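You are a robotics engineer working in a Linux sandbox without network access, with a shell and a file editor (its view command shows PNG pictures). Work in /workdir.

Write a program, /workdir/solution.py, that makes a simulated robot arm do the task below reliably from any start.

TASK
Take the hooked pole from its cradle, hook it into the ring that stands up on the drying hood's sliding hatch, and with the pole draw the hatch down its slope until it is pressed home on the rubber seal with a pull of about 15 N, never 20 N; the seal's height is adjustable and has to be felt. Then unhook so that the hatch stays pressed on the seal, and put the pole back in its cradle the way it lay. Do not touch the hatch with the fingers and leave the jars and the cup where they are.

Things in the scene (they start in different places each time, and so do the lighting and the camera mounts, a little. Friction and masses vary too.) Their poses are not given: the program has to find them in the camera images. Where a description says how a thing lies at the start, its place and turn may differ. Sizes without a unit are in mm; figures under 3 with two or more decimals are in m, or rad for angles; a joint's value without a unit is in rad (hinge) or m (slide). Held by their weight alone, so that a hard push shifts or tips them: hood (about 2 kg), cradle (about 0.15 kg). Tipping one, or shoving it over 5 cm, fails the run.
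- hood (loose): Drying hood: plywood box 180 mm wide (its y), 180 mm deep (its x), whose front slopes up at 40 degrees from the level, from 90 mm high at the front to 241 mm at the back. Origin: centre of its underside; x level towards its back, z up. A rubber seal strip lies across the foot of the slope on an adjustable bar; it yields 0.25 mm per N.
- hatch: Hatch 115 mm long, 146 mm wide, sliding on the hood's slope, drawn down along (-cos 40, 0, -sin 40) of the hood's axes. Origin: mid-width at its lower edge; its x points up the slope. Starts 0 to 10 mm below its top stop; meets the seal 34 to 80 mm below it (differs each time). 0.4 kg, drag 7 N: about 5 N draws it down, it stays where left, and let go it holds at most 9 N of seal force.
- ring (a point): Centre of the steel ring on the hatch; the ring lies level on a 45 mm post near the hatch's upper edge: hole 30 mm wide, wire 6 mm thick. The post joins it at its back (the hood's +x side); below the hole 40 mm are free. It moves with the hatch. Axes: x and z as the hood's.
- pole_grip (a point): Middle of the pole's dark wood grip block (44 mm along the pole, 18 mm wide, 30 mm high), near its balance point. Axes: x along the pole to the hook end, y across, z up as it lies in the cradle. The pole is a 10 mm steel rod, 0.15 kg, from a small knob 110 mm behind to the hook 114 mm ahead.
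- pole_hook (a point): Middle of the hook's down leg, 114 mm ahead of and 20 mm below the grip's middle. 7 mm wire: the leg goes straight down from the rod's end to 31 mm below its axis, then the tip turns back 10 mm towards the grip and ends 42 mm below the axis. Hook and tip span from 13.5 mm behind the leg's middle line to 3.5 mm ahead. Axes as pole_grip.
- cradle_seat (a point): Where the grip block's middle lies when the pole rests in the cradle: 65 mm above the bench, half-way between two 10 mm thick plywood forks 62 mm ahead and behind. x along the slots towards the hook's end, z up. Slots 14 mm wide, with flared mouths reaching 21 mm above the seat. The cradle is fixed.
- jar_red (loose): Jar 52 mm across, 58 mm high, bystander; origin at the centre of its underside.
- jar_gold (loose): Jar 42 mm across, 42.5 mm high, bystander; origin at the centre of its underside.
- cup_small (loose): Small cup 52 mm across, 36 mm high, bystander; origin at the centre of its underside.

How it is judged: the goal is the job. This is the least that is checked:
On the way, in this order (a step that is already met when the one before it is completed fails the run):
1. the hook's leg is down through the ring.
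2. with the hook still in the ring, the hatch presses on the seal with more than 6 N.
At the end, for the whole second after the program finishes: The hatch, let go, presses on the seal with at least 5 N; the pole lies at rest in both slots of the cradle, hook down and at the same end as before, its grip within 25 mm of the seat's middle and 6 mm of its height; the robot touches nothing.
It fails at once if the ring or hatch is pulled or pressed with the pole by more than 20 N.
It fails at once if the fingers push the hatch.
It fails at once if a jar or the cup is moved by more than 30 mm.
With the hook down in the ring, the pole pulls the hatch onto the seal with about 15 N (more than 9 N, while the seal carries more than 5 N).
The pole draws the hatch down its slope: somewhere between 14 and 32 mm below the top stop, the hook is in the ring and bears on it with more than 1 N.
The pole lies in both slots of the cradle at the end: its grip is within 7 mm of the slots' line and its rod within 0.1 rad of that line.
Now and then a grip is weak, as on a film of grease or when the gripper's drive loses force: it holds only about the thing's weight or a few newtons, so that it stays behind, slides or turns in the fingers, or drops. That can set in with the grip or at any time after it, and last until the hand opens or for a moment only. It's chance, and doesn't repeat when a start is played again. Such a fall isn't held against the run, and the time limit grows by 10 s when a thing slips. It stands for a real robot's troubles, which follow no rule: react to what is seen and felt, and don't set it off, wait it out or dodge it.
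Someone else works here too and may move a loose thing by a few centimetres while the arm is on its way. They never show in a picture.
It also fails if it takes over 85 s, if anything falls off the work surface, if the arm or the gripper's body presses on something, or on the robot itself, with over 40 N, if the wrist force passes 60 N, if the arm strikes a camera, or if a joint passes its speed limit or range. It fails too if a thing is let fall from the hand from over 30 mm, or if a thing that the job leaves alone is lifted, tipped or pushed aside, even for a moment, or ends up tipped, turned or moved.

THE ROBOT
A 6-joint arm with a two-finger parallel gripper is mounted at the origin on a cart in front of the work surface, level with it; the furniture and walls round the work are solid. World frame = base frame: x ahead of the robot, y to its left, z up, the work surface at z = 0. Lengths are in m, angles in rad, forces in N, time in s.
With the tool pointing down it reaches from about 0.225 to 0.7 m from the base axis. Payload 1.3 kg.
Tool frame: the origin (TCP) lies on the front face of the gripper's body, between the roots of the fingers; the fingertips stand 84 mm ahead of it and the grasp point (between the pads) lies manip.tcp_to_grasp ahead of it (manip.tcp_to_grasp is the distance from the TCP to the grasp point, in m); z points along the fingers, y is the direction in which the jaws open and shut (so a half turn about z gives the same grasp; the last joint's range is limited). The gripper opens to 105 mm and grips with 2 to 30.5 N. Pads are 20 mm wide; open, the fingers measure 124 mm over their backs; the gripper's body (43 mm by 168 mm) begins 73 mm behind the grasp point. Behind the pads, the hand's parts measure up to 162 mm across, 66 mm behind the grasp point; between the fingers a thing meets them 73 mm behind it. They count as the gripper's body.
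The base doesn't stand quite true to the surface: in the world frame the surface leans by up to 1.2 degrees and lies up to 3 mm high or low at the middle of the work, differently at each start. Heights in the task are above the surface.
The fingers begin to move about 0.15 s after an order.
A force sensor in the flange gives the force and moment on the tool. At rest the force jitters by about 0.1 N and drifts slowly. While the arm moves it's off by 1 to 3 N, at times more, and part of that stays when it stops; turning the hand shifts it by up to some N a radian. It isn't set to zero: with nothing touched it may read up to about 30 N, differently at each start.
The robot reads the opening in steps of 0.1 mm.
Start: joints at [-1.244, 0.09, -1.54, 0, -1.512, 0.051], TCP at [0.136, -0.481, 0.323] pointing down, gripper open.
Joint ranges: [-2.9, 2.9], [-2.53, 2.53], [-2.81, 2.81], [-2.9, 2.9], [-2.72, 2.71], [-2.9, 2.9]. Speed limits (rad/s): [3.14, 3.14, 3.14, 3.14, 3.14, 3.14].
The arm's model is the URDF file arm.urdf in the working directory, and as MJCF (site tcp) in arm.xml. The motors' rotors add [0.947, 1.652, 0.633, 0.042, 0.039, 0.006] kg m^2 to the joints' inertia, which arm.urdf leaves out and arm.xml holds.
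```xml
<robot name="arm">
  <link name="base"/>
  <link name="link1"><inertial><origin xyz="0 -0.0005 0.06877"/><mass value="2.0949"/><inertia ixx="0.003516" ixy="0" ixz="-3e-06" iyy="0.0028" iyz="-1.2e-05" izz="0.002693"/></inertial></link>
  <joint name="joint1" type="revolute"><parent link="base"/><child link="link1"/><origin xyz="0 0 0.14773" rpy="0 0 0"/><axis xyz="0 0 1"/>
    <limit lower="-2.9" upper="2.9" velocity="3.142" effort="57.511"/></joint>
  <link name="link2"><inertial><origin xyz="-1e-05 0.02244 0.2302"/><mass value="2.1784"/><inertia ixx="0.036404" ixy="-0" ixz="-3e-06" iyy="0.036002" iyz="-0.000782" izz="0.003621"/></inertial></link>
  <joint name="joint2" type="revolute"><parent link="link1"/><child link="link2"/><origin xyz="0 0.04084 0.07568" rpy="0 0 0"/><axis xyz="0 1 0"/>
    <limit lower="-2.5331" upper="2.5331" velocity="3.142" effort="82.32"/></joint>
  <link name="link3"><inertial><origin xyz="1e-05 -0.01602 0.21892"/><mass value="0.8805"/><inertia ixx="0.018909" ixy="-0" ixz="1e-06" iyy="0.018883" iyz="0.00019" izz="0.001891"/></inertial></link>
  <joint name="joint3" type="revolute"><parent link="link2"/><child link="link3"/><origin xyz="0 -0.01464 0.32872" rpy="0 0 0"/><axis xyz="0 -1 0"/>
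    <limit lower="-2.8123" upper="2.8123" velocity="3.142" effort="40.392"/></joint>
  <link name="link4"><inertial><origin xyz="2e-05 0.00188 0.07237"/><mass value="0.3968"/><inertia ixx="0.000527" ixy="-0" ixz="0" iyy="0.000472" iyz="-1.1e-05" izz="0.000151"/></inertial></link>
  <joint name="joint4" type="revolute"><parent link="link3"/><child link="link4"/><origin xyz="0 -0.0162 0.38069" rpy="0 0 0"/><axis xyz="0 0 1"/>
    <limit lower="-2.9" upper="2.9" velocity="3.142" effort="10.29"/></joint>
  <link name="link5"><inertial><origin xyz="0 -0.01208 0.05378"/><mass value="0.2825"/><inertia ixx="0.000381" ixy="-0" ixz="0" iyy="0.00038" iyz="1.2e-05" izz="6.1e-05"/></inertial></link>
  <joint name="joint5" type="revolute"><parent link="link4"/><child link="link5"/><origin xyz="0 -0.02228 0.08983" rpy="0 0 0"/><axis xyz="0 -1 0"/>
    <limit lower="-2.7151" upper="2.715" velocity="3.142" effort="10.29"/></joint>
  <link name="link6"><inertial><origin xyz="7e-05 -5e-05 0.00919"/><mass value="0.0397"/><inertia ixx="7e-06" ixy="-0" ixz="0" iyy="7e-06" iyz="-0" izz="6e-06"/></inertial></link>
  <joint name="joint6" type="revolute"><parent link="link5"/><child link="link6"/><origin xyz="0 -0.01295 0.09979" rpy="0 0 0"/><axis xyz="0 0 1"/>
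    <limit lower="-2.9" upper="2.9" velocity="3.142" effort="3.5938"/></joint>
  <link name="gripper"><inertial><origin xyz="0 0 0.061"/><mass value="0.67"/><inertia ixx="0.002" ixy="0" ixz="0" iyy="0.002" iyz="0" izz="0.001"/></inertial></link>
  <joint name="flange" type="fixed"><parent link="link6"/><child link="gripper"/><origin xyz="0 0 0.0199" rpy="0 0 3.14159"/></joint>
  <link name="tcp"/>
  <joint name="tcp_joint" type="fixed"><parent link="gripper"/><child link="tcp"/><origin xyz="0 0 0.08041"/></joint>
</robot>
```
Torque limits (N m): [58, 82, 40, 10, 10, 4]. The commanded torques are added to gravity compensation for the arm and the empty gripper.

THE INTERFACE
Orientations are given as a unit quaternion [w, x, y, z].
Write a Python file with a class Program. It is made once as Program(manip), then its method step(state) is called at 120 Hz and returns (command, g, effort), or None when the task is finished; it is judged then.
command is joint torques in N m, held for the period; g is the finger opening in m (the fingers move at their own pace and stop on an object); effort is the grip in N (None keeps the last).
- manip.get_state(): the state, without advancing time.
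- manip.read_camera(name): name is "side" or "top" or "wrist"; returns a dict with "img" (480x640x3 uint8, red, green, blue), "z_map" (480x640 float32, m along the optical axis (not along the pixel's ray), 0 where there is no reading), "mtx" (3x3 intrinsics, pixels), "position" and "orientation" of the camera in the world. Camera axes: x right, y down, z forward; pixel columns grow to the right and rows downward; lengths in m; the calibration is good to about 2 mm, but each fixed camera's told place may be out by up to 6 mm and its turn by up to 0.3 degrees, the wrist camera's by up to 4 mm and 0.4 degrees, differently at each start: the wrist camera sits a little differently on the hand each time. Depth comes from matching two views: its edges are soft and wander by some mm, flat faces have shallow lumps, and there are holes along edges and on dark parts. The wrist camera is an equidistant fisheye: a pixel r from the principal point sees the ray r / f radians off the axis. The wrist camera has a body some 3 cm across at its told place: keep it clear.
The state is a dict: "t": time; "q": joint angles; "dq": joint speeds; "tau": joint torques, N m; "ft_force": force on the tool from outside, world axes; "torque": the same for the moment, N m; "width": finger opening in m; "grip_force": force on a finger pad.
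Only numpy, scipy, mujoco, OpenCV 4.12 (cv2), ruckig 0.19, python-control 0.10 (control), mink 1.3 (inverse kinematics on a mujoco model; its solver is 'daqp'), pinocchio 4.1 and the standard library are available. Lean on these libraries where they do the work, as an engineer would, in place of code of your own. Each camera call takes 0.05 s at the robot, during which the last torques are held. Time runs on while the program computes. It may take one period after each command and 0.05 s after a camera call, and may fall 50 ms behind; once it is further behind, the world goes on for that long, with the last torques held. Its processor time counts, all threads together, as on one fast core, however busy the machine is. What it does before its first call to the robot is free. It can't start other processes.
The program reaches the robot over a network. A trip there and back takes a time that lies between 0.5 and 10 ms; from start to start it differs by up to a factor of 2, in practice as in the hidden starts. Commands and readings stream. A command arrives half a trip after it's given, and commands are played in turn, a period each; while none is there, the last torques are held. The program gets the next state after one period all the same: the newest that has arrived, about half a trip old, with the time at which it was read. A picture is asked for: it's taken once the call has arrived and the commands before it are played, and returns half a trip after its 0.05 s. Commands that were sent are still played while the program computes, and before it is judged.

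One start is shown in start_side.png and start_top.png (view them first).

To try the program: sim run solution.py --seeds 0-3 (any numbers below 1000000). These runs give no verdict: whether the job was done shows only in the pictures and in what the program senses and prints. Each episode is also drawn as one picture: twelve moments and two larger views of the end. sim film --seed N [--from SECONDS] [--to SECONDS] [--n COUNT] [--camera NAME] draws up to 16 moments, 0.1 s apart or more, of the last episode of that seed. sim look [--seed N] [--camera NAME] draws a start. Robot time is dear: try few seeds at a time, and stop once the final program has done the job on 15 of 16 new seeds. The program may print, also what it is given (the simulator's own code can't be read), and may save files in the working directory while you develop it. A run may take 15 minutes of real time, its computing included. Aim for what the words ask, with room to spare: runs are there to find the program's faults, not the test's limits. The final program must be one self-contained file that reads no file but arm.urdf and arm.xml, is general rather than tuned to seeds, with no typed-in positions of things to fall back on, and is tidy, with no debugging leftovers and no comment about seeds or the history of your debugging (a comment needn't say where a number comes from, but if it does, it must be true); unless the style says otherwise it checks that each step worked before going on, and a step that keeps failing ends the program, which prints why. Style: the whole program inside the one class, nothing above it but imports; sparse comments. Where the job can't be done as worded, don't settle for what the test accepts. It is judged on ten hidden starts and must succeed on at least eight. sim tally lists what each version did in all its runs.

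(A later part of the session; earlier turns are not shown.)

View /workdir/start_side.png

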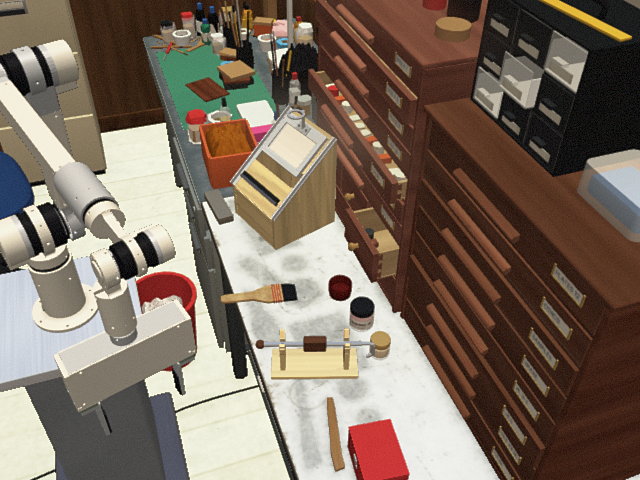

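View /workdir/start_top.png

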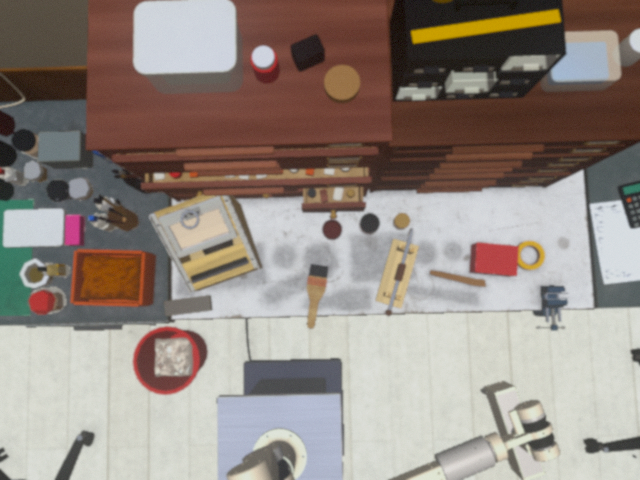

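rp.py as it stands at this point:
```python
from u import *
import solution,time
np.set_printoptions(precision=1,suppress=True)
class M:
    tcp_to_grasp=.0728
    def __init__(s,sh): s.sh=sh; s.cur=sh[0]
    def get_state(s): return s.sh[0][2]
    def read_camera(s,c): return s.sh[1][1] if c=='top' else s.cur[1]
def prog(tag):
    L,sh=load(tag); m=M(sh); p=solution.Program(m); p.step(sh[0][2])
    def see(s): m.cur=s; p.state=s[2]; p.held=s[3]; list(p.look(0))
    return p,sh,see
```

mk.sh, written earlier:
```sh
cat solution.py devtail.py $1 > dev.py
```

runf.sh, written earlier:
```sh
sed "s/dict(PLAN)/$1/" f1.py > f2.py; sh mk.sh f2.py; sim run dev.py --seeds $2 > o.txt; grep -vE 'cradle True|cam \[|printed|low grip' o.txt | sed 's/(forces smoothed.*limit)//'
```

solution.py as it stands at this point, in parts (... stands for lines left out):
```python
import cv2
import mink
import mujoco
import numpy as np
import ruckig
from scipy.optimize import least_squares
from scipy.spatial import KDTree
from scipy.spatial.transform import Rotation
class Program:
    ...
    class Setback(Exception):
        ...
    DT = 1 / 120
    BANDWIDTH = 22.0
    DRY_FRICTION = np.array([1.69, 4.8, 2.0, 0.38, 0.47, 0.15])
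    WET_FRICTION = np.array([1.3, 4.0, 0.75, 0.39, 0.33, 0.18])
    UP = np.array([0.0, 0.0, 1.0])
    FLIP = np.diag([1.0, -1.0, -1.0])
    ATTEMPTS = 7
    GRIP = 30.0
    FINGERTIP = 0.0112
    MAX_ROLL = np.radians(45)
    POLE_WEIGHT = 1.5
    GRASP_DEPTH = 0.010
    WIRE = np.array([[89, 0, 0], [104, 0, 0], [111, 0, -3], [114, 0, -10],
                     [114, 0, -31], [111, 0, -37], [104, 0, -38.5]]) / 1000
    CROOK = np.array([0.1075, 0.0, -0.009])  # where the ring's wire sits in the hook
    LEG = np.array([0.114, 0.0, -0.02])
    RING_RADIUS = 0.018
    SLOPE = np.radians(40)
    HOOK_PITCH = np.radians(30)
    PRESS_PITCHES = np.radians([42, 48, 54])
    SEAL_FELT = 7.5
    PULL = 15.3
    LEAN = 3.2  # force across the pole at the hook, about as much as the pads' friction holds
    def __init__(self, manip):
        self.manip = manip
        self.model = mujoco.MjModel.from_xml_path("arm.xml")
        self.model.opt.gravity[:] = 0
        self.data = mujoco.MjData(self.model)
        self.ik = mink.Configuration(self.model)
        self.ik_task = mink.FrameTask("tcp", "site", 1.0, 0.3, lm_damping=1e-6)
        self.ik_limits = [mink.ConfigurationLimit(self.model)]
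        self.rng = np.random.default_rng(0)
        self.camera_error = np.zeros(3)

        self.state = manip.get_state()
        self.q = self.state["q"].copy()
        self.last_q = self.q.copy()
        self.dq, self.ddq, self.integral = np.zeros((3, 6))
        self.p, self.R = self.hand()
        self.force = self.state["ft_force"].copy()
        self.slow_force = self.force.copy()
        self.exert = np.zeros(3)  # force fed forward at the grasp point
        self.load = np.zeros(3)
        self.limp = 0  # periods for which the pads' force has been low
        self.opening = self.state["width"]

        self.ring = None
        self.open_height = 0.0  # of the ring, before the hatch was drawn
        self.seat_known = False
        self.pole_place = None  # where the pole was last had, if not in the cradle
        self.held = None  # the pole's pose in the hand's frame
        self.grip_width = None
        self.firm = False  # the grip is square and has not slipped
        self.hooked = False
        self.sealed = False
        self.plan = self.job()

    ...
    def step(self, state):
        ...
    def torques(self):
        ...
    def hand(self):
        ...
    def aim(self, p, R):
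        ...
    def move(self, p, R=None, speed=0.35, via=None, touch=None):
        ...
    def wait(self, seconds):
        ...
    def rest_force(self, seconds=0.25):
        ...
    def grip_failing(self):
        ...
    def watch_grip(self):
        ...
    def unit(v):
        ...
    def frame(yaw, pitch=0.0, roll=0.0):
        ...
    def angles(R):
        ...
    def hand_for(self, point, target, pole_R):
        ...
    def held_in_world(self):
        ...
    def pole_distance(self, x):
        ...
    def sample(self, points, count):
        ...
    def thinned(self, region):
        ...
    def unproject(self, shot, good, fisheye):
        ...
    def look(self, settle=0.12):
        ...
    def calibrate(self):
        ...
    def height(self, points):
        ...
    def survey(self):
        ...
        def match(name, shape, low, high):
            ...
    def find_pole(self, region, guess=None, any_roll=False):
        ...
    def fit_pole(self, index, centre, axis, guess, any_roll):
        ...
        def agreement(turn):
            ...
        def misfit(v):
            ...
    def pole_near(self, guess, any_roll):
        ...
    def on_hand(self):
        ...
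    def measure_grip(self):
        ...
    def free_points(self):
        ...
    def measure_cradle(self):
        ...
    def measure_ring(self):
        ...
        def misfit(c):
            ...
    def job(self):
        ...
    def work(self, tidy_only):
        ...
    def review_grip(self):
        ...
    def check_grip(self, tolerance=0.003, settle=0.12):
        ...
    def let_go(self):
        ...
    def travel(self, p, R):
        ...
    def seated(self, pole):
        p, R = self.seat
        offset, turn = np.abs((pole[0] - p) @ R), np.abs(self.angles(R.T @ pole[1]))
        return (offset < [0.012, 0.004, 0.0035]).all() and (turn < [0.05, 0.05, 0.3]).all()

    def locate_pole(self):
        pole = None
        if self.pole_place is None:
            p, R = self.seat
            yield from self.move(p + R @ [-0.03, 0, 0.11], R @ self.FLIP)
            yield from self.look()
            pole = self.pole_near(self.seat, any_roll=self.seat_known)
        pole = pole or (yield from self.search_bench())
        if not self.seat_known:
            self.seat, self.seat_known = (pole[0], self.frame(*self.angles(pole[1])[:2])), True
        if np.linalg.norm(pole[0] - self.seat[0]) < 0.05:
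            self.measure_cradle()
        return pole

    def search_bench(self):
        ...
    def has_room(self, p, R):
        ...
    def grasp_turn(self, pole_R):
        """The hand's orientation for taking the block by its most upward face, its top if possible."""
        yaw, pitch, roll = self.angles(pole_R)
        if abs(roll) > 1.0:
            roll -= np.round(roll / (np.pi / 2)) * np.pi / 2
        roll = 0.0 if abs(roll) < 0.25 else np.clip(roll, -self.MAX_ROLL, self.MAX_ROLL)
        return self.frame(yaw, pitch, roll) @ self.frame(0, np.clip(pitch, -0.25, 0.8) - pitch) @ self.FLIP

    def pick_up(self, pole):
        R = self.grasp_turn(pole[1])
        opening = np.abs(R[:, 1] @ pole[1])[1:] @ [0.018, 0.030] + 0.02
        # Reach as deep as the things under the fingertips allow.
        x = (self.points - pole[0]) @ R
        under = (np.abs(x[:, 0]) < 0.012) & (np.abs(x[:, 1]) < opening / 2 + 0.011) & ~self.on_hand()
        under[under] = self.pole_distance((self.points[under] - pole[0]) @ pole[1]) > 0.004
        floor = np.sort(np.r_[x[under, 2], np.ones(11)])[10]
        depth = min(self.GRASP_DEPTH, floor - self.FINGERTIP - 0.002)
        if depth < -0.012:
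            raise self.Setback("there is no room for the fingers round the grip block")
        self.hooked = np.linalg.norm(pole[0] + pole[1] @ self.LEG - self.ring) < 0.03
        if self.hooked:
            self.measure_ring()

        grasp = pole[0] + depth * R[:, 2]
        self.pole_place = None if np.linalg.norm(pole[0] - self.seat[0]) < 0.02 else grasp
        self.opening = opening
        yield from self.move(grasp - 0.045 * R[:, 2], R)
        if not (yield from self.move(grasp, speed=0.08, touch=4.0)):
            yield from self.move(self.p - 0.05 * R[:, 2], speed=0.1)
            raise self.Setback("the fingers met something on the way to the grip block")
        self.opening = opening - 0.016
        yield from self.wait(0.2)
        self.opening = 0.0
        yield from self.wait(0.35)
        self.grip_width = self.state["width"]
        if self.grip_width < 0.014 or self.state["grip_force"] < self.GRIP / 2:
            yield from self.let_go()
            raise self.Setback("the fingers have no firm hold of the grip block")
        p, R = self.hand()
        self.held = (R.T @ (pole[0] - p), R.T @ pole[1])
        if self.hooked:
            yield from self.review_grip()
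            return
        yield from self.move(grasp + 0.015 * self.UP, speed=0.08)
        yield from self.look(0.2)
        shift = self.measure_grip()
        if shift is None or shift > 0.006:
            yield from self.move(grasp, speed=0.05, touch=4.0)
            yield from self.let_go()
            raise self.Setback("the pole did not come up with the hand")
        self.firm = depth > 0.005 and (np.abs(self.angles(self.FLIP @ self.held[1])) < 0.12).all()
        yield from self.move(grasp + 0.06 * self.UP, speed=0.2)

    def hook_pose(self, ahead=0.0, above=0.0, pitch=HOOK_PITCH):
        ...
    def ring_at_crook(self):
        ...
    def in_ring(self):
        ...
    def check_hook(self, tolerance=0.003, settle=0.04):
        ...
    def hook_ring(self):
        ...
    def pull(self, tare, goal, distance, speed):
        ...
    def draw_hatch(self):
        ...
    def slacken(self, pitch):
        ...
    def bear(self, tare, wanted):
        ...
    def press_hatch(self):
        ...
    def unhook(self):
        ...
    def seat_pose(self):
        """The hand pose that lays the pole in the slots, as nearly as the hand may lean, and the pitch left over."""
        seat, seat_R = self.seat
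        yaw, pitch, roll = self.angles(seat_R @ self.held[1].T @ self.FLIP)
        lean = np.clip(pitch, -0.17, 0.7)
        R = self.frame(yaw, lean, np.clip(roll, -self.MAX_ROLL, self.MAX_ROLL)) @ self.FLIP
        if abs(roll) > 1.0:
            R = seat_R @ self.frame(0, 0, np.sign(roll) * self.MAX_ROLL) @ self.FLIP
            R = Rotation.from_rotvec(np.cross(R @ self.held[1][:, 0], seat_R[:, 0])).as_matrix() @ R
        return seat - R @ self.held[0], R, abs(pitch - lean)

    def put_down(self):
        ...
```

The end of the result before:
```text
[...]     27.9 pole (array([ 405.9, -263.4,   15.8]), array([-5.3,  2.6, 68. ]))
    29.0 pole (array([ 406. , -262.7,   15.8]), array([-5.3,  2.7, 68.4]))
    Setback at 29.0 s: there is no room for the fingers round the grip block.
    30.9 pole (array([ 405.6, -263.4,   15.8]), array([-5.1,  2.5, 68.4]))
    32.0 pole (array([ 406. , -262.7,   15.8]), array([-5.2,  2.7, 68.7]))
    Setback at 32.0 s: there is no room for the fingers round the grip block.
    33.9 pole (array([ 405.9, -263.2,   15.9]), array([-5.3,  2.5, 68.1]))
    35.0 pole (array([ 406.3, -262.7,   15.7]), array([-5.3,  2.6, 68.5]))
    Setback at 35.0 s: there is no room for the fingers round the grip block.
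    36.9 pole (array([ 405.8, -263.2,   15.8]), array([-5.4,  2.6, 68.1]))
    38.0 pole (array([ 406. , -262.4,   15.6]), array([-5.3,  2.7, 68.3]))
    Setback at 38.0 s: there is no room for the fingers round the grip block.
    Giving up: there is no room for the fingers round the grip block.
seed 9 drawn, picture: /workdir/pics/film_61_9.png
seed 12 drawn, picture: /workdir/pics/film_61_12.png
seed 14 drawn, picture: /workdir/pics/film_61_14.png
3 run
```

```bash
cd /workdir; cat > t7.py <<'E'
from rp import *
fig,a=plt.subplots(2,2,figsize=(18,13))
for i,tag in enumerate(('43477','66122')):
    p,sh,see=prog(tag); see(sh[-1]); h=p.height(p.points); r=p.find_pole((h>.005)&(h<.32)&~p.on_hand())
    a[i,0].imshow(sh[-1][1]['img'])
    R=p.frame(*p.angles(r[1])[:2]);x=(p.points-r[0])@R*1e3
    k=(abs(x[:,0])<12)&(abs(x[:,1])<60)&(abs(x[:,2])<50);a[i,1].plot(-x[k,1],x[k,2],'.',ms=2);a[i,1].set_aspect(1);a[i,1].grid()
plt.tight_layout();plt.savefig('a.png',dpi=80)
E
python3 t7.py
```

View /workdir/a.png

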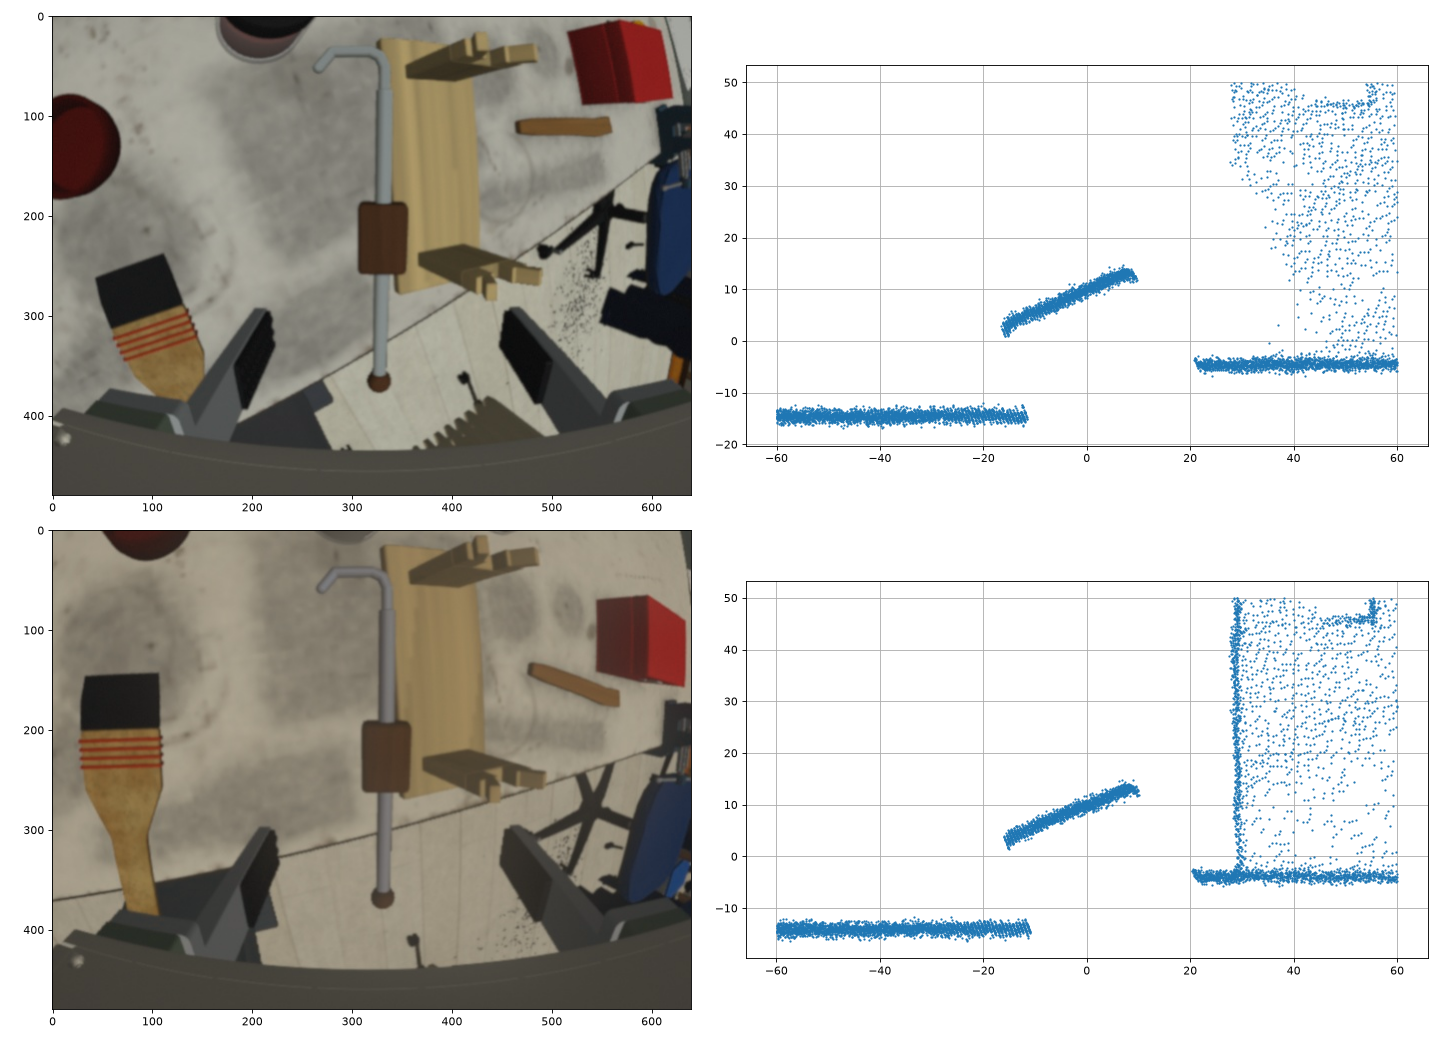

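```bash
cd /workdir; python3 - <<'E'
s=open('solution.py').read()
a=s.index('    def pick_up('); b=s.index('        self.hooked = np.linalg.norm(pole[0]')
s=s[:a]+'''    def choose_grasp(self, pole):
        """A grasp as deep as the things under the fingertips allow, square and central if there is room."""
        rel = self.points[~self.on_hand()] - pole[0]
        rel = rel[np.linalg.norm(rel, axis=1) < 0.08]
        rel = rel[self.pole_distance(rel @ pole[1]) > 0.004]
        square, options = self.grasp_turn(pole[1]), []
        for lean, shift, gap in product((0, -0.2, 0.2), (0, -0.008, 0.008), (0.02, 0.01)):
            R = square @ self.frame(0, 0, lean)
            opening = np.abs(R[:, 1] @ pole[1])[1:] @ [0.018, 0.030] + gap
            x = rel @ R
            under = (np.abs(x[:, 0] - shift) < 0.012) & (np.abs(x[:, 1]) < opening / 2 + 0.01)
            floor = np.sort(np.r_[x[under, 2], np.ones(11)])[10]
            depth = min(self.GRASP_DEPTH, floor - self.FINGERTIP - 0.002)
            merit = depth - 0.015 * abs(lean) - 0.2 * abs(shift) + 0.1 * gap
            options.append((merit, pole[0] + R @ [shift, 0, depth], R, opening, depth))
        return max(options, key=lambda option: option[0])[1:]

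    def pick_up(self, pole):
        grasp, R, opening, depth = self.choose_grasp(pole)
        if depth < -0.012:
            raise self.Setback("there is no room for the fingers round the grip block")
'''+s[b:]
s=s.replace("        grasp = pole[0] + depth * R[:, 2]\n","")
s="from itertools import product\n\n"+s
open('solution.py','w').write(s)
E
sh runf.sh "{'66122':('drop',22.1,.25),'43477':('drop',23.9,.25)}" 12,14
```

```text
seed 12: ran (48.28 s, 1.13 s of it while the program computed)
  peaks : {'wrist_N': 13.81, 'joint_speed': 0.63}
    tag 43477
    FAULT ('drop', 23.9, 0.25)
    1.8 pole (array([ 459.1, -315.2,   69.1]), array([-17.7,   0.8,   3.9]))
    7.6 ring True [575.  159.2 284.7] [-8.2 -8.7  6.7] yaw 4.7 slope 40.6
    8.2 ring True [575.  158.9 284.7] [ 0.  -0.3  0.1] yaw 4.6 slope 40.6
    Pressed with 15.2 N along the slope.
    Setback at 24.2 s: the grip gave way.
    24.6 grip None
    Setback at 24.6 s: the grip gave way.
    26.8 pole (array([ 423.6, -259.5,   18. ]), array([-22.6,   3.2,  65.1]))
    28.0 pole (array([ 424.5, -258.8,   17.9]), array([-22.5,   3.5,  65.5]))
    37.9 pole (array([ 453.7, -313.2,   69.1]), array([-18. ,   0.8,  31.7]))
    46.9 pole (array([ 453.1, -314.5,   69.1]), array([-17.9,   0.8,  -0.1]))
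    Done: the hatch is on its seal and the pole is in its cradle.
seed 14: ran (49.31 s, 1.42 s of it while the program computed)
  peaks : {'wrist_N': 13.33, 'joint_speed': 0.41}
    tag 66122
    FAULT ('drop', 22.1, 0.25)
    1.7 pole (array([ 449. , -311.6,   67.4]), array([-0.6,  0.6,  2.1]))
    7.4 ring True [571.   99.5 279.5] [ -6.2 -12.8   7.3] yaw 14.0 slope 40.3
    8.1 ring True [571.6  99.1 279.5] [ 0.6 -0.4 -0. ] yaw 13.8 slope 40.3
    Setback at 16.5 s: the hook does not bear on the ring.
    16.9 grip [ 1.2  0.3 -7.3] [0.  4.2 0. ] shift 5.6 cpu 0.04
    Setback at 22.4 s: the grip gave way.
    22.7 grip [ 3.7  0.8 27.6] [0.1 4.8 0. ] shift 34.9 cpu 0.03
    Setback at 22.9 s: the grip gave way.
    25.1 pole (array([ 457.7, -310.4,   67.1]), array([-0.6,  0.5, -0.7]))
    26.0 pole (array([ 458. , -310.4,   67.4]), array([-0.8,  0.5,  1.8]))
    31.5 ring True [537.4  90.5 249.5] [ 0.3 -0.3 -0. ] yaw 13.6 slope 40.4
    32.2 ring True [537.3  91.  249.4] [-0.2  0.4 -0.1] yaw 13.7 slope 40.5
    Pressed with 15.0 N along the slope.
    47.9 pole (array([ 457.5, -309.8,   67.5]), array([-0.5,  0.5,  2.3]))
    Done: the hatch is on its seal and the pole is in its cradle.
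seed 12 drawn, picture: /workdir/pics/film_63_12.png
seed 14 drawn, picture: /workdir/pics/film_63_14.png
2 run
```

```bash
cd /workdir; sim run solution.py --seeds 200-215 | sed 's/(forces smoothed.*limit)//' | grep -v printed
```

```text
seed 200: ran (28.04 s, 0.73 s of it while the program computed)
  peaks : {'wrist_N': 12.52, 'joint_speed': 0.39}
    Pressed with 14.1 N along the slope.
    Done: the hatch is on its seal and the pole is in its cradle.
seed 201: ran (35.74 s, 0.58 s of it while the program computed)
  peaks : {'wrist_N': 13.93, 'joint_speed': 0.4}
    Setback at 4.7 s: the grip gave way.
    Pressed with 14.9 N along the slope.
    Done: the hatch is on its seal and the pole is in its cradle.
seed 202: ran (42.92 s, 0.74 s of it while the program computed)
  peaks : {'wrist_N': 13.86, 'joint_speed': 0.43}
    Setback at 8.3 s: the pole moved in the fingers.
    Pressed with 14.6 N along the slope.
    Done: the hatch is on its seal and the pole is in its cradle.
seed 203: ran (29.02 s, 0.79 s of it while the program computed)
  peaks : {'wrist_N': 13.32, 'joint_speed': 0.43}
    Pressed with 14.4 N along the slope.
    Done: the hatch is on its seal and the pole is in its cradle.
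seed 204: ran (30.31 s, 0.92 s of it while the program computed)
  peaks : {'wrist_N': 13.48, 'joint_speed': 0.4}
    Pressed with 14.6 N along the slope.
    Done: the hatch is on its seal and the pole is in its cradle.
seed 205: ran (37.54 s, 0.47 s of it while the program computed)
  peaks : {'wrist_N': 13.26, 'joint_speed': 0.34}; upsets: ['hood was moved 21 mm at 10.6 s']
    Setback at 10.9 s: the hook is not in the ring.
    Pressed with 14.6 N along the slope.
    Done: the hatch is on its seal and the pole is in its cradle.
seed 206: ran (28.67 s, 0.64 s of it while the program computed)
  peaks : {'wrist_N': 13.4, 'joint_speed': 0.37}
    Pressed with 14.9 N along the slope.
    Done: the hatch is on its seal and the pole is in its cradle.
seed 207: ran (29.53 s, 0.79 s of it while the program computed)
  peaks : {'wrist_N': 13.59, 'joint_speed': 0.36}; upsets: ['hood was moved 16 mm at 7.7 s']
    Pressed with 14.7 N along the slope.
    Done: the hatch is on its seal and the pole is in its cradle.
seed 208: ran (28.97 s, 0.68 s of it while the program computed)
  peaks : {'wrist_N': 13.83, 'joint_speed': 0.39}
    Pressed with 14.6 N along the slope.
    Done: the hatch is on its seal and the pole is in its cradle.
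seed 209: ran (30.63 s, 0.9 s of it while the program computed)
  peaks : {'wrist_N': 13.67, 'joint_speed': 0.5}
    Pressed with 14.8 N along the slope.
    Done: the hatch is on its seal and the pole is in its cradle.
seed 210: ran (52.14 s, 1.11 s of it while the program computed)
  peaks : {'wrist_N': 13.67, 'joint_speed': 0.42}; upsets: ['hood was moved 23 mm at 30.2 s']
    Setback at 7.6 s: the pole moved in the fingers.
    Setback at 18.7 s: the pole did not come up with the hand.
    Setback at 30.3 s: the hook is not in the ring.
    Pressed with 14.8 N along the slope.
    Done: the hatch is on its seal and the pole is in its cradle.
seed 211: ran (47.37 s, 1.3 s of it while the program computed)
  peaks : {'wrist_N': 13.57, 'joint_speed': 0.38}; upsets: ['hood was moved 22 mm at 26.6 s']
    Setback at 6.1 s: the pole did not come up with the hand.
    Setback at 11.5 s: the pole did not come up with the hand.
    Setback at 27.2 s: the hook is not in the ring.
    Pressed with 14.7 N along the slope.
    Done: the hatch is on its seal and the pole is in its cradle.
seed 212: ran (28.17 s, 0.76 s of it while the program computed)
  peaks : {'wrist_N': 13.19, 'joint_speed': 0.36}
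    Pressed with 14.8 N along the slope.
    Done: the hatch is on its seal and the pole is in its cradle.
seed 213: ran (29.45 s, 0.69 s of it while the program computed)
  peaks : {'wrist_N': 13.59, 'joint_speed': 0.37}
    Pressed with 14.7 N along the slope.
    Done: the hatch is on its seal and the pole is in its cradle.
seed 214: ran (32.17 s, 0.99 s of it while the program computed)
  peaks : {'wrist_N': 13.7, 'joint_speed': 0.37}; upsets: ['hood was moved 24 mm at 9.0 s']
    Setback at 9.6 s: the hook met the ring's wire.
    Pressed with 14.8 N along the slope.
    Done: the hatch is on its seal and the pole is in its cradle.
seed 215: ran (32.52 s, 0.95 s of it while the program computed)
  peaks : {'wrist_N': 13.97, 'joint_speed': 0.44}; upsets: ['hood was moved 25 mm at 8.5 s']
    Setback at 9.4 s: the hook is not in the ring.
    Pressed with 14.6 N along the slope.
    Done: the hatch is on its seal and the pole is in its cradle.
seed 200 drawn, picture: /workdir/pics/film_79_200.png
seed 201 drawn, picture: /workdir/pics/film_79_201.png
seed 202 drawn, picture: /workdir/pics/film_79_202.png
seed 203 drawn, picture: /workdir/pics/film_79_203.png
seed 204 drawn, picture: /workdir/pics/film_79_204.png
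seed 205 drawn, picture: /workdir/pics/film_79_205.png
seed 206 drawn, picture: /workdir/pics/film_79_206.png
seed 207 drawn, picture: /workdir/pics/film_79_207.png
seed 208 drawn, picture: /workdir/pics/film_79_208.png
seed 209 drawn, picture: /workdir/pics/film_79_209.png
seed 210 drawn, picture: /workdir/pics/film_79_210.png
seed 211 drawn, picture: /workdir/pics/film_79_211.png
seed 212 drawn, picture: /workdir/pics/film_79_212.png
seed 213 drawn, picture: /workdir/pics/film_79_213.png
seed 214 drawn, picture: /workdir/pics/film_79_214.png
seed 215 drawn, picture: /workdir/pics/film_79_215.png
16 run
```

```bash
cd /workdir; python3 - <<'E'
import cv2,numpy as np
t=[]
for s in range(200,216):
    im=cv2.imread(f'pics/film_79_{s}.png'); w=im[735:985,170:450]; h=im[830:980,720:1020]
    h=cv2.resize(im[850:975,730:870],(280,250),interpolation=cv2.INTER_CUBIC)
    x=np.hstack([w,h]); cv2.putText(x,str(s),(5,20),0,.7,(0,0,255),2); t.append(x)
cv2.imwrite('a.png',np.vstack([np.hstack(t[i:i+4]) for i in range(0,16,4)]))
E
sim film --seed 211 --from 3.5 --to 17 --n 16 --camera wrist; sim tally solution.py; grep -n -i -E 'seed|debug|/workdir' solution.py; wc -l solution.py
```

View /workdir/a.png

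```text
picture: /workdir/pics/part_4_211.png
versions 1-4: 16 runs
version 5, dev.py: 16 runs, on seeds 4-19; peak wrist force 14 N, highest fall 1 mm, largest shift of a thing to be left alone 0 mm
version 6, dev.py: 1 runs, on seeds 18; peak wrist force 14 N, highest fall 0 mm, largest shift of a thing to be left alone 0 mm
version 7, dev.py: 4 runs, on seeds 8-11; peak wrist force 18 N, highest fall 140 mm, largest shift of a thing to be left alone 19 mm
version 8, dev.py: 4 runs, on seeds 10,12,14-15; peak wrist force 14 N, highest fall 394 mm, largest shift of a thing to be left alone 0 mm
version 9, dev.py: 6 runs, on seeds 0-2,4-6; peak wrist force 14 N, highest fall 168 mm, largest shift of a thing to be left alone 0 mm
version 10, dev.py: 1 runs, on seeds 3; peak wrist force 14 N, highest fall 0 mm, largest shift of a thing to be left alone 0 mm
version 11, dev.py: 1 runs, on seeds 5; peak wrist force 14 N, highest fall 6 mm, largest shift of a thing to be left alone 0 mm
version 12, solution.py: 8 runs, on seeds 100-107; peak wrist force 14 N, highest fall 0 mm, largest shift of a thing to be left alone 0 mm
version 13, dev.py: 1 runs, on seeds 105; peak wrist force 13 N, highest fall 0 mm, largest shift of a thing to be left alone 0 mm
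version 14, dev.py: 3 runs, on seeds 9,12,14; peak wrist force 14 N, highest fall 171 mm, largest shift of a thing to be left alone 12 mm
version 15, dev.py: 2 runs, on seeds 12,14; peak wrist force 14 N, highest fall 143 mm, largest shift of a thing to be left alone 0 mm
version 16, solution.py as it stands: 16 runs, on seeds 200-215; peak wrist force 14 N, highest fall 0 mm, largest shift of a thing to be left alone 0 mm
899 solution.py
```

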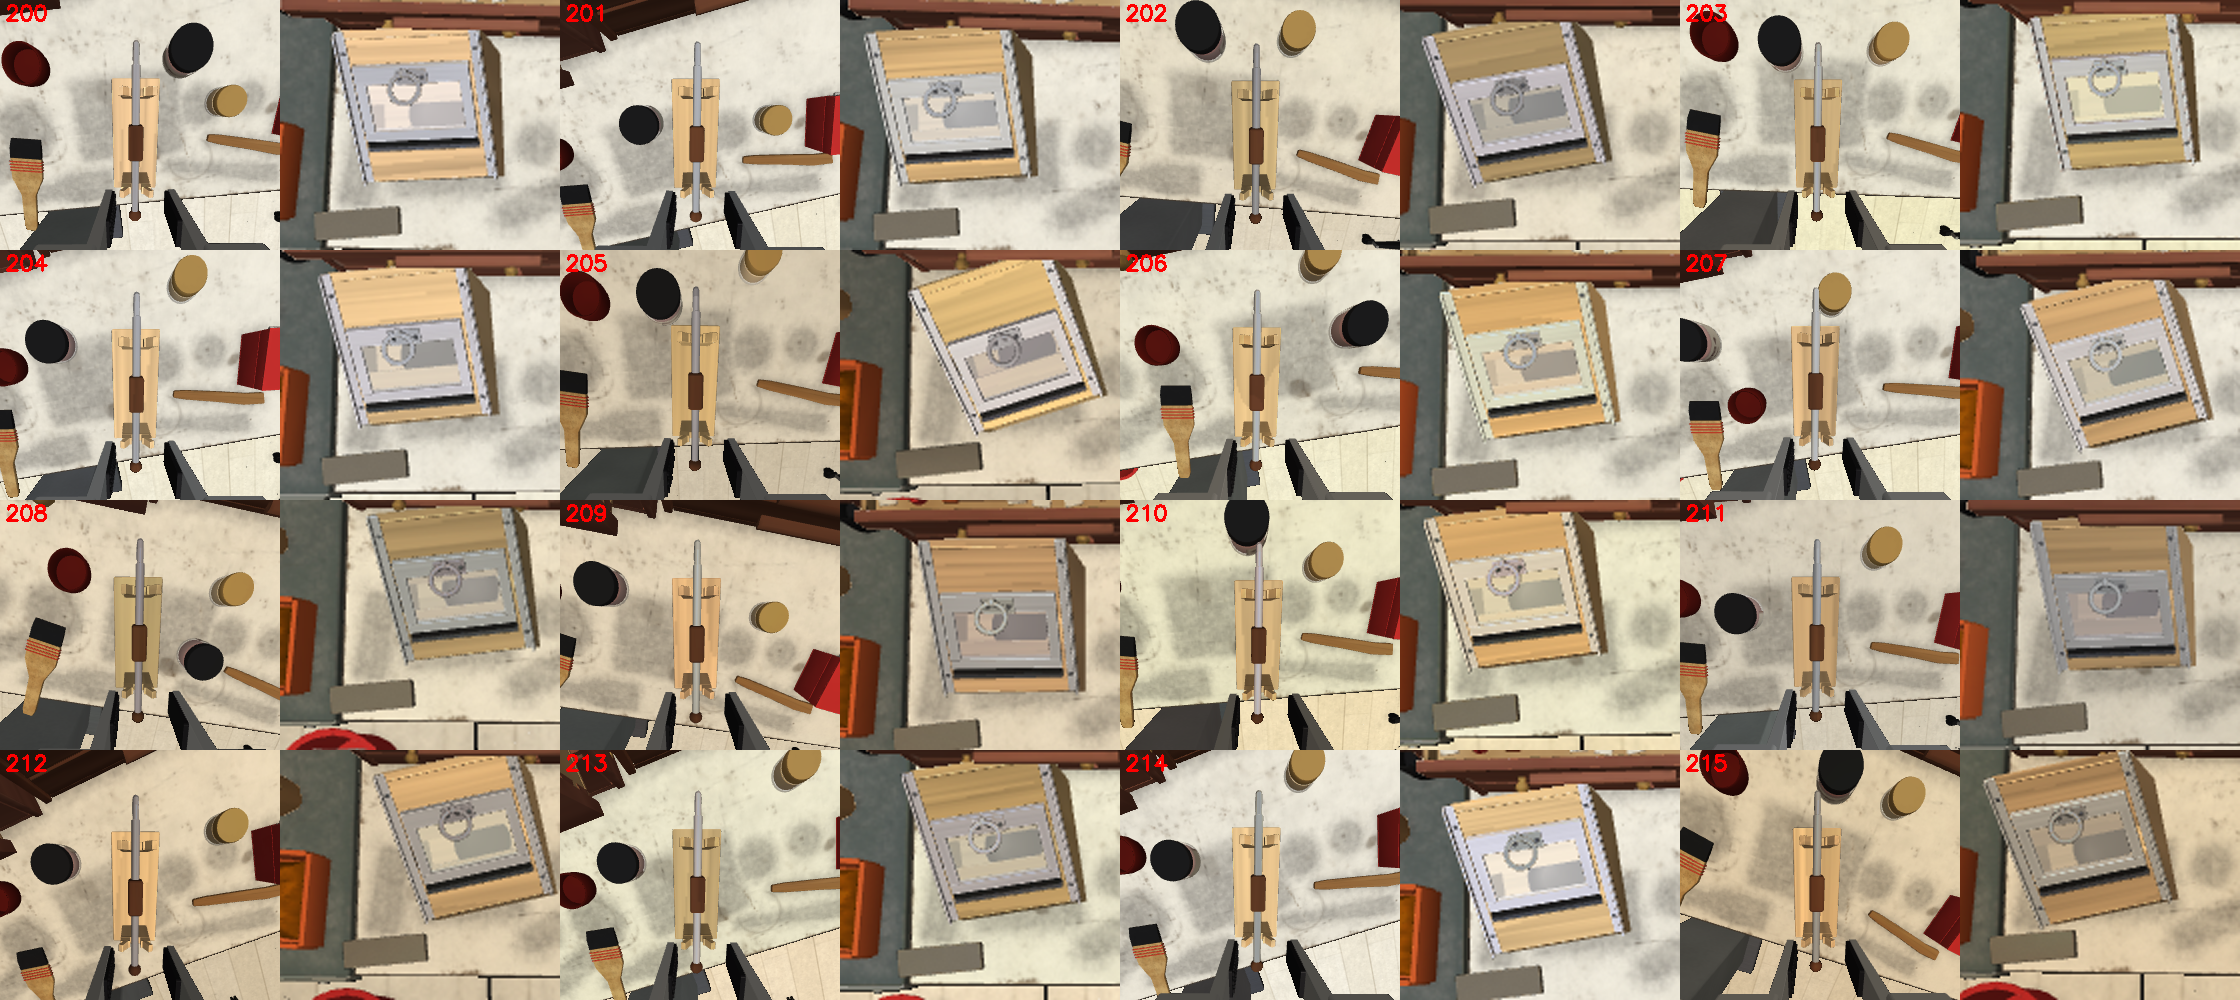

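View /workdir/pics/part_4_211.png

```bash
cd /workdir; python3 - <<'E'
s=open('solution.py').read()
def rep(a,b,n=1):
    global s
    assert s.count(a)==n,(a,s.count(a))
    s=s.replace(a,b)
rep('''            self.seat, self.seat_known = (pole[0], self.frame(*self.angles(pole[1])[:2])), True
        if np.linalg.norm(pole[0] - self.seat[0]) < 0.05:
            self.measure_cradle()
''','''            self.seat, self.seat_known = (pole[0], self.frame(*self.angles(pole[1])[:2])), True
            self.measure_cradle()
            self.lie[0] = np.clip((pole[0] - self.seat[0]) @ self.seat[1][:, 0], -0.014, 0.014)
        elif np.linalg.norm(pole[0] - self.seat[0]) < 0.05:
            self.measure_cradle()
''')
rep('''        self.seat_known = False
''','''        self.seat_known = False
        self.lie = np.zeros(3)  # where the pole lay at the start, from the seat
''')
rep("np.abs((pole[0] - p) @ R), np.abs(","np.abs((pole[0] - p) @ R - self.lie), np.abs(")
rep("[0.012, 0.004, 0.0035]","[0.008, 0.004, 0.0035]")
rep("return seat - R @ self.held[0], R,","return seat + seat_R @ self.lie - R @ self.held[0], R,")
rep("np.linalg.norm(pole[0] - self.seat[0]) < 0.02 else grasp","np.linalg.norm(pole[0] - self.seat[0]) < 0.025 else grasp")
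open('solution.py','w').write(s)
E
sh mk.sh; sim run dev.py --seeds 207 | grep -E 'seed|pole|cradle'; sim run solution.py --seeds 300-315 | sed 's/(forces smoothed.*limit)//' | grep -v printed; sim tally solution.py | tail -2
```

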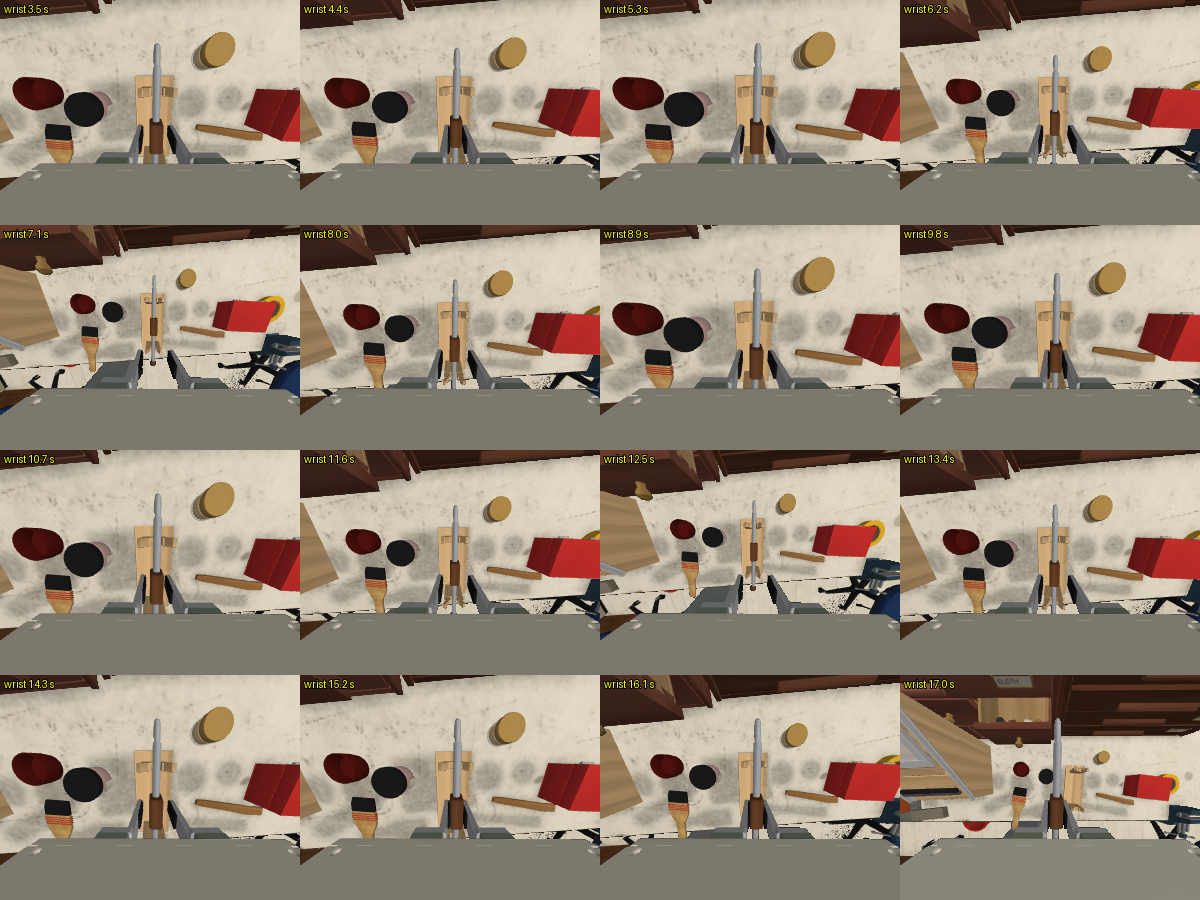

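```text
seed 207: ran (29.65 s, 0.95 s of it while the program computed)
    1.8 pole (array([ 479.9, -296.5,   70.7]), array([-10. ,  -0.8,   0.3]))
    1.8 cradle True [ 478.  -295.5   70.7] [-2.1  0.6 -0. ] [-0.4 -0.   0. ]
    23.8 cradle True [ 477.9 -295.2   70.7] [-0.2  0.4  0. ] [ 0.3 -0.   0. ]
    28.2 pole (array([ 480.3, -295.5,   70.6]), array([-9.9, -0.7, -0.6]))
    28.2 cradle True [ 478.1 -296.1   70.7] [ 0.3 -0.9  0. ] [ 0.2 -0.   0. ]
    Done: the hatch is on its seal and the pole is in its cradle.
seed 207 drawn, picture: /workdir/pics/film_80_207.png
seed 300: ran (28.31 s, 0.57 s of it while the program computed)
  peaks : {'wrist_N': 13.56, 'joint_speed': 0.4}
    Pressed with 14.7 N along the slope.
    Done: the hatch is on its seal and the pole is in its cradle.
seed 301: ran (31.33 s, 0.97 s of it while the program computed)
  peaks : {'wrist_N': 14.06, 'joint_speed': 0.37}; upsets: ['hood was moved 23 mm at 8.5 s']
    Setback at 9.2 s: the hook is not in the ring.
    Pressed with 14.6 N along the slope.
    Done: the hatch is on its seal and the pole is in its cradle.
seed 302: ran (35.42 s, 1.22 s of it while the program computed)
  peaks : {'wrist_N': 13.36, 'joint_speed': 0.39}; upsets: ['hood was moved 35 mm at 8.7 s']
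    Setback at 9.6 s: the hook met the ring's wire.
    Pressed with 14.8 N along the slope.
    Done: the hatch is on its seal and the pole is in its cradle.
seed 303: ran (29.28 s, 0.85 s of it while the program computed)
  peaks : {'wrist_N': 13.99, 'joint_speed': 0.49}
    Pressed with 14.7 N along the slope.
    Done: the hatch is on its seal and the pole is in its cradle.
seed 304: ran (30.95 s, 0.69 s of it while the program computed)
  peaks : {'wrist_N': 13.79, 'joint_speed': 0.46}
    Pressed with 14.8 N along the slope.
    Done: the hatch is on its seal and the pole is in its cradle.
seed 305: ran (30.34 s, 0.61 s of it while the program computed)
  peaks : {'wrist_N': 13.88, 'joint_speed': 0.37}; upsets: ['hood was moved 32 mm at 7.1 s']
    Pressed with 14.8 N along the slope.
    Done: the hatch is on its seal and the pole is in its cradle.
seed 306: ran (30.88 s, 0.85 s of it while the program computed)
  peaks : {'wrist_N': 12.97, 'joint_speed': 0.36}; upsets: ['hood was moved 31 mm at 6.9 s']
    Pressed with 14.2 N along the slope.
    Done: the hatch is on its seal and the pole is in its cradle.
seed 307: ran (30.98 s, 0.93 s of it while the program computed)
  peaks : {'wrist_N': 13.43, 'joint_speed': 0.39}
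    Pressed with 14.8 N along the slope.
    Done: the hatch is on its seal and the pole is in its cradle.
seed 308: ran (27.89 s, 0.68 s of it while the program computed)
  peaks : {'wrist_N': 14.01, 'joint_speed': 0.45}; upsets: ['hood was moved 21 mm at 7.7 s']
    Pressed with 14.7 N along the slope.
    Done: the hatch is on its seal and the pole is in its cradle.
seed 309: ran (30.57 s, 0.87 s of it while the program computed)
  peaks : {'wrist_N': 14.16, 'joint_speed': 0.35}
    Pressed with 14.7 N along the slope.
    Done: the hatch is on its seal and the pole is in its cradle.
seed 310: ran (29.42 s, 0.83 s of it while the program computed)
  peaks : {'wrist_N': 13.38, 'joint_speed': 0.33}
    Pressed with 14.4 N along the slope.
    Done: the hatch is on its seal and the pole is in its cradle.
seed 311: ran (29.93 s, 0.78 s of it while the program computed)
  peaks : {'wrist_N': 14.21, 'joint_speed': 0.32}
    Pressed with 14.7 N along the slope.
    Done: the hatch is on its seal and the pole is in its cradle.
seed 312: ran (36.08 s, 1.23 s of it while the program computed)
  peaks : {'wrist_N': 13.93, 'joint_speed': 0.48}; upsets: ['hood was moved 31 mm at 15.3 s']
    Setback at 15.8 s: the hook is not in the ring.
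    Pressed with 14.7 N along the slope.
    Done: the hatch is on its seal and the pole is in its cradle.
seed 313: ran (33.13 s, 0.62 s of it while the program computed)
  peaks : {'wrist_N': 14.07, 'joint_speed': 0.45}; upsets: ['hood was moved 16 mm at 12.5 s']
    Setback at 6.1 s: the pole did not come up with the hand.
    Pressed with 14.7 N along the slope.
    Done: the hatch is on its seal and the pole is in its cradle.
seed 314: ran (27.43 s, 0.76 s of it while the program computed)
  peaks : {'wrist_N': 13.27, 'joint_speed': 0.29}
    Pressed with 14.8 N along the slope.
    Done: the hatch is on its seal and the pole is in its cradle.
seed 315: ran (30.12 s, 0.91 s of it while the program computed)
  peaks : {'wrist_N': 13.85, 'joint_speed': 0.42}
    Pressed with 14.7 N along the slope.
    Done: the hatch is on its seal and the pole is in its cradle.
seed 300 drawn, picture: /workdir/pics/film_96_300.png
seed 301 drawn, picture: /workdir/pics/film_96_301.png
seed 302 drawn, picture: /workdir/pics/film_96_302.png
seed 303 drawn, picture: /workdir/pics/film_96_303.png
seed 304 drawn, picture: /workdir/pics/film_96_304.png
seed 305 drawn, picture: /workdir/pics/film_96_305.png
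seed 306 drawn, picture: /workdir/pics/film_96_306.png
seed 307 drawn, picture: /workdir/pics/film_96_307.png
seed 308 drawn, picture: /workdir/pics/film_96_308.png
seed 309 drawn, picture: /workdir/pics/film_96_309.png
seed 310 drawn, picture: /workdir/pics/film_96_310.png
seed 311 drawn, picture: /workdir/pics/film_96_311.png
seed 312 drawn, picture: /workdir/pics/film_96_312.png
seed 313 drawn, picture: /workdir/pics/film_96_313.png
seed 314 drawn, picture: /workdir/pics/film_96_314.png
seed 315 drawn, picture: /workdir/pics/film_96_315.png
16 run
version 17, dev.py: 1 runs, on seeds 207; peak wrist force 13 N, highest fall 0 mm, largest shift of a thing to be left alone 0 mm
version 18, solution.py as it stands: 16 runs, on seeds 300-315; peak wrist force 14 N, highest fall 0 mm, largest shift of a thing to be left alone 0 mm
```

```bash
cd /workdir; python3 - <<'E'
import cv2,numpy as np
t=[]
for s in range(300,316):
    im=cv2.imread(f'pics/film_96_{s}.png'); w=im[735:985,170:450]
    h=cv2.resize(im[850:975,730:870],(280,250),interpolation=cv2.INTER_CUBIC)
    x=np.hstack([w,h]); cv2.putText(x,str(s),(5,20),0,.7,(0,0,255),2); t.append(x)
cv2.imwrite('a.png',np.vstack([np.hstack(t[i:i+4]) for i in range(0,16,4)]))
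E
mkdir -p scratch; mv t?.py v?.py f?.py u.py rp.py pl.py pf.py ex.py grab.py dev.py devtail.py mk.sh runf.sh o.txt b.png c.png scratch/; rm -rf d __pycache__; head -14 solution.py; ls
```

View /workdir/a.png

```text
from itertools import product

import cv2
import mink
import mujoco
import numpy as np
import ruckig
from scipy.optimize import least_squares
from scipy.spatial import KDTree
from scipy.spatial.transform import Rotation


class Program:
    """Draws the hood's hatch onto its seal with the hooked pole and puts the pole back.
a.png
arm.urdf
arm.xml
pics
scratch
solution.py
start_side.png
start_top.png
```

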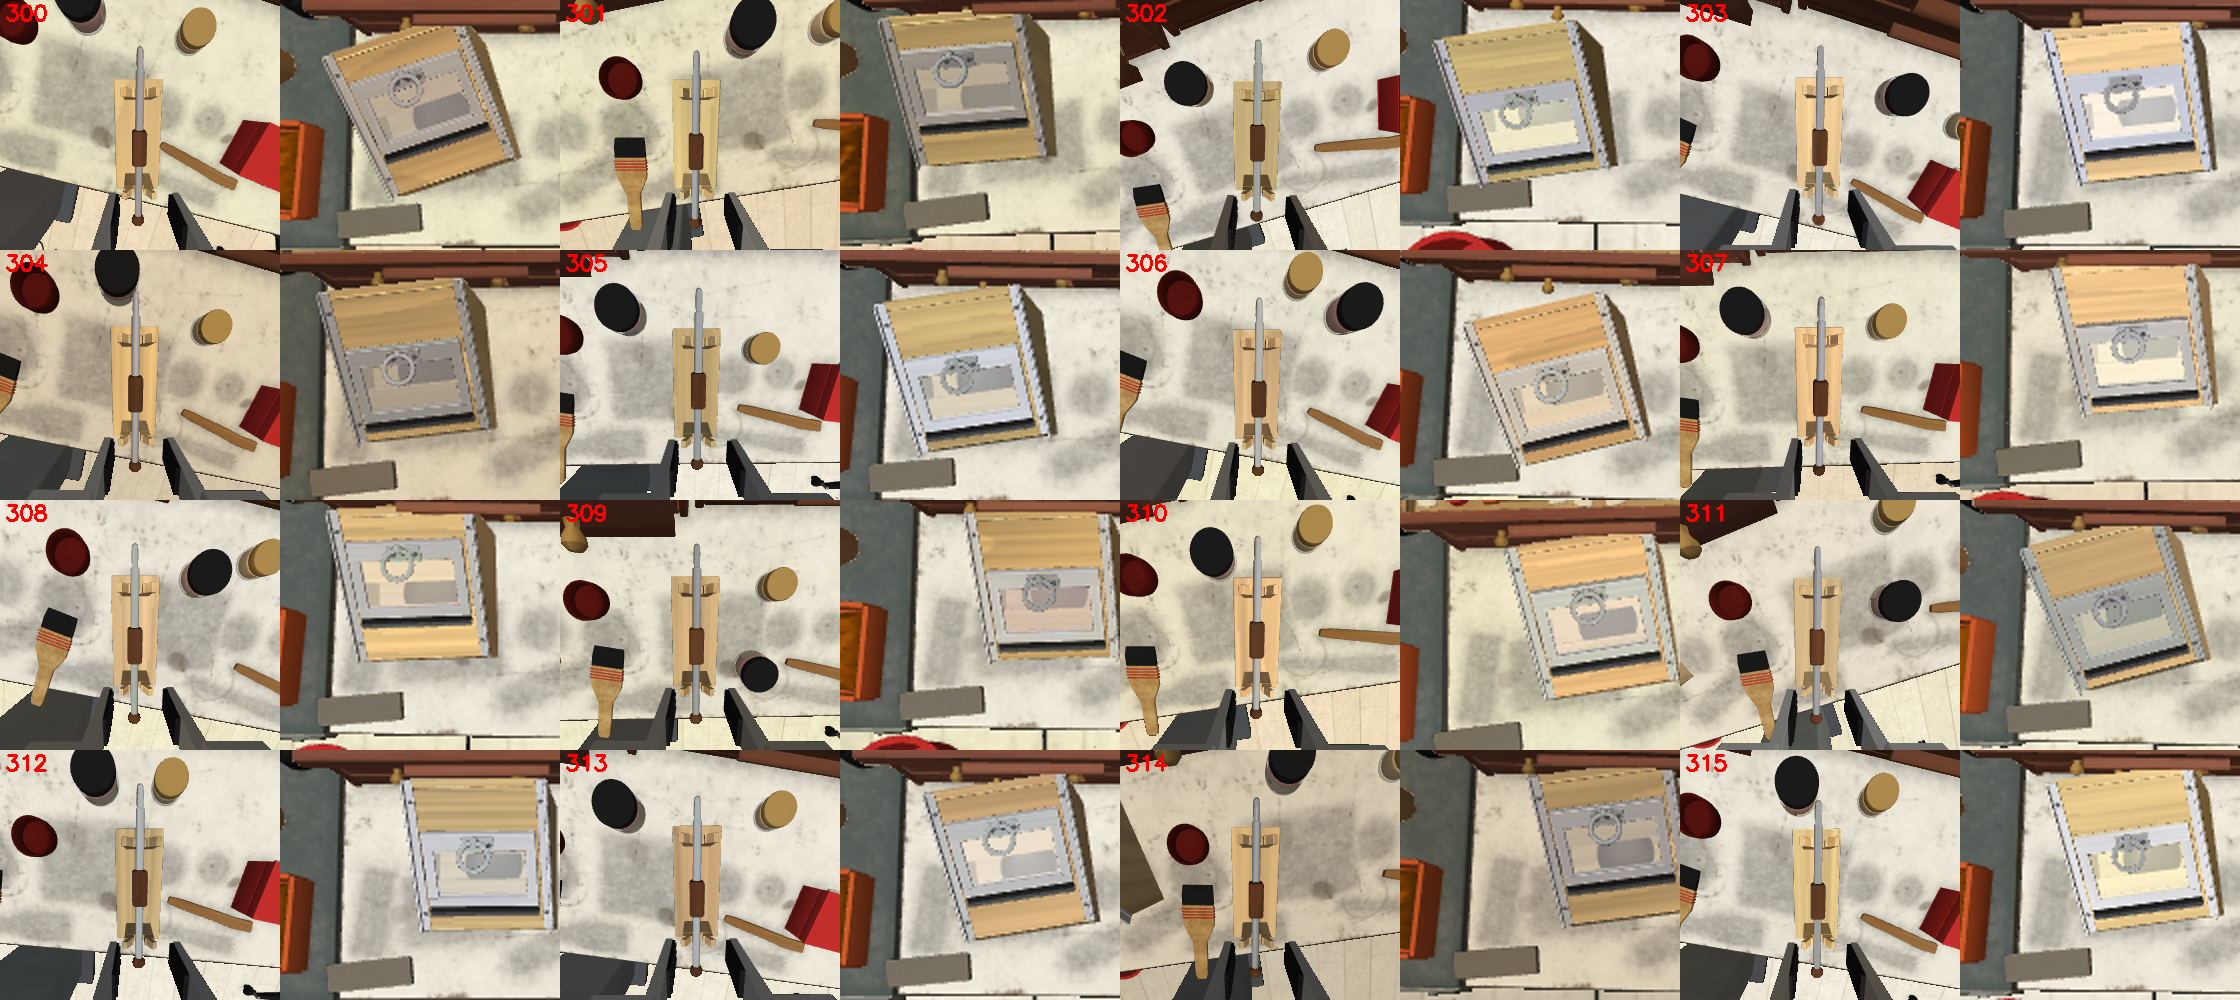

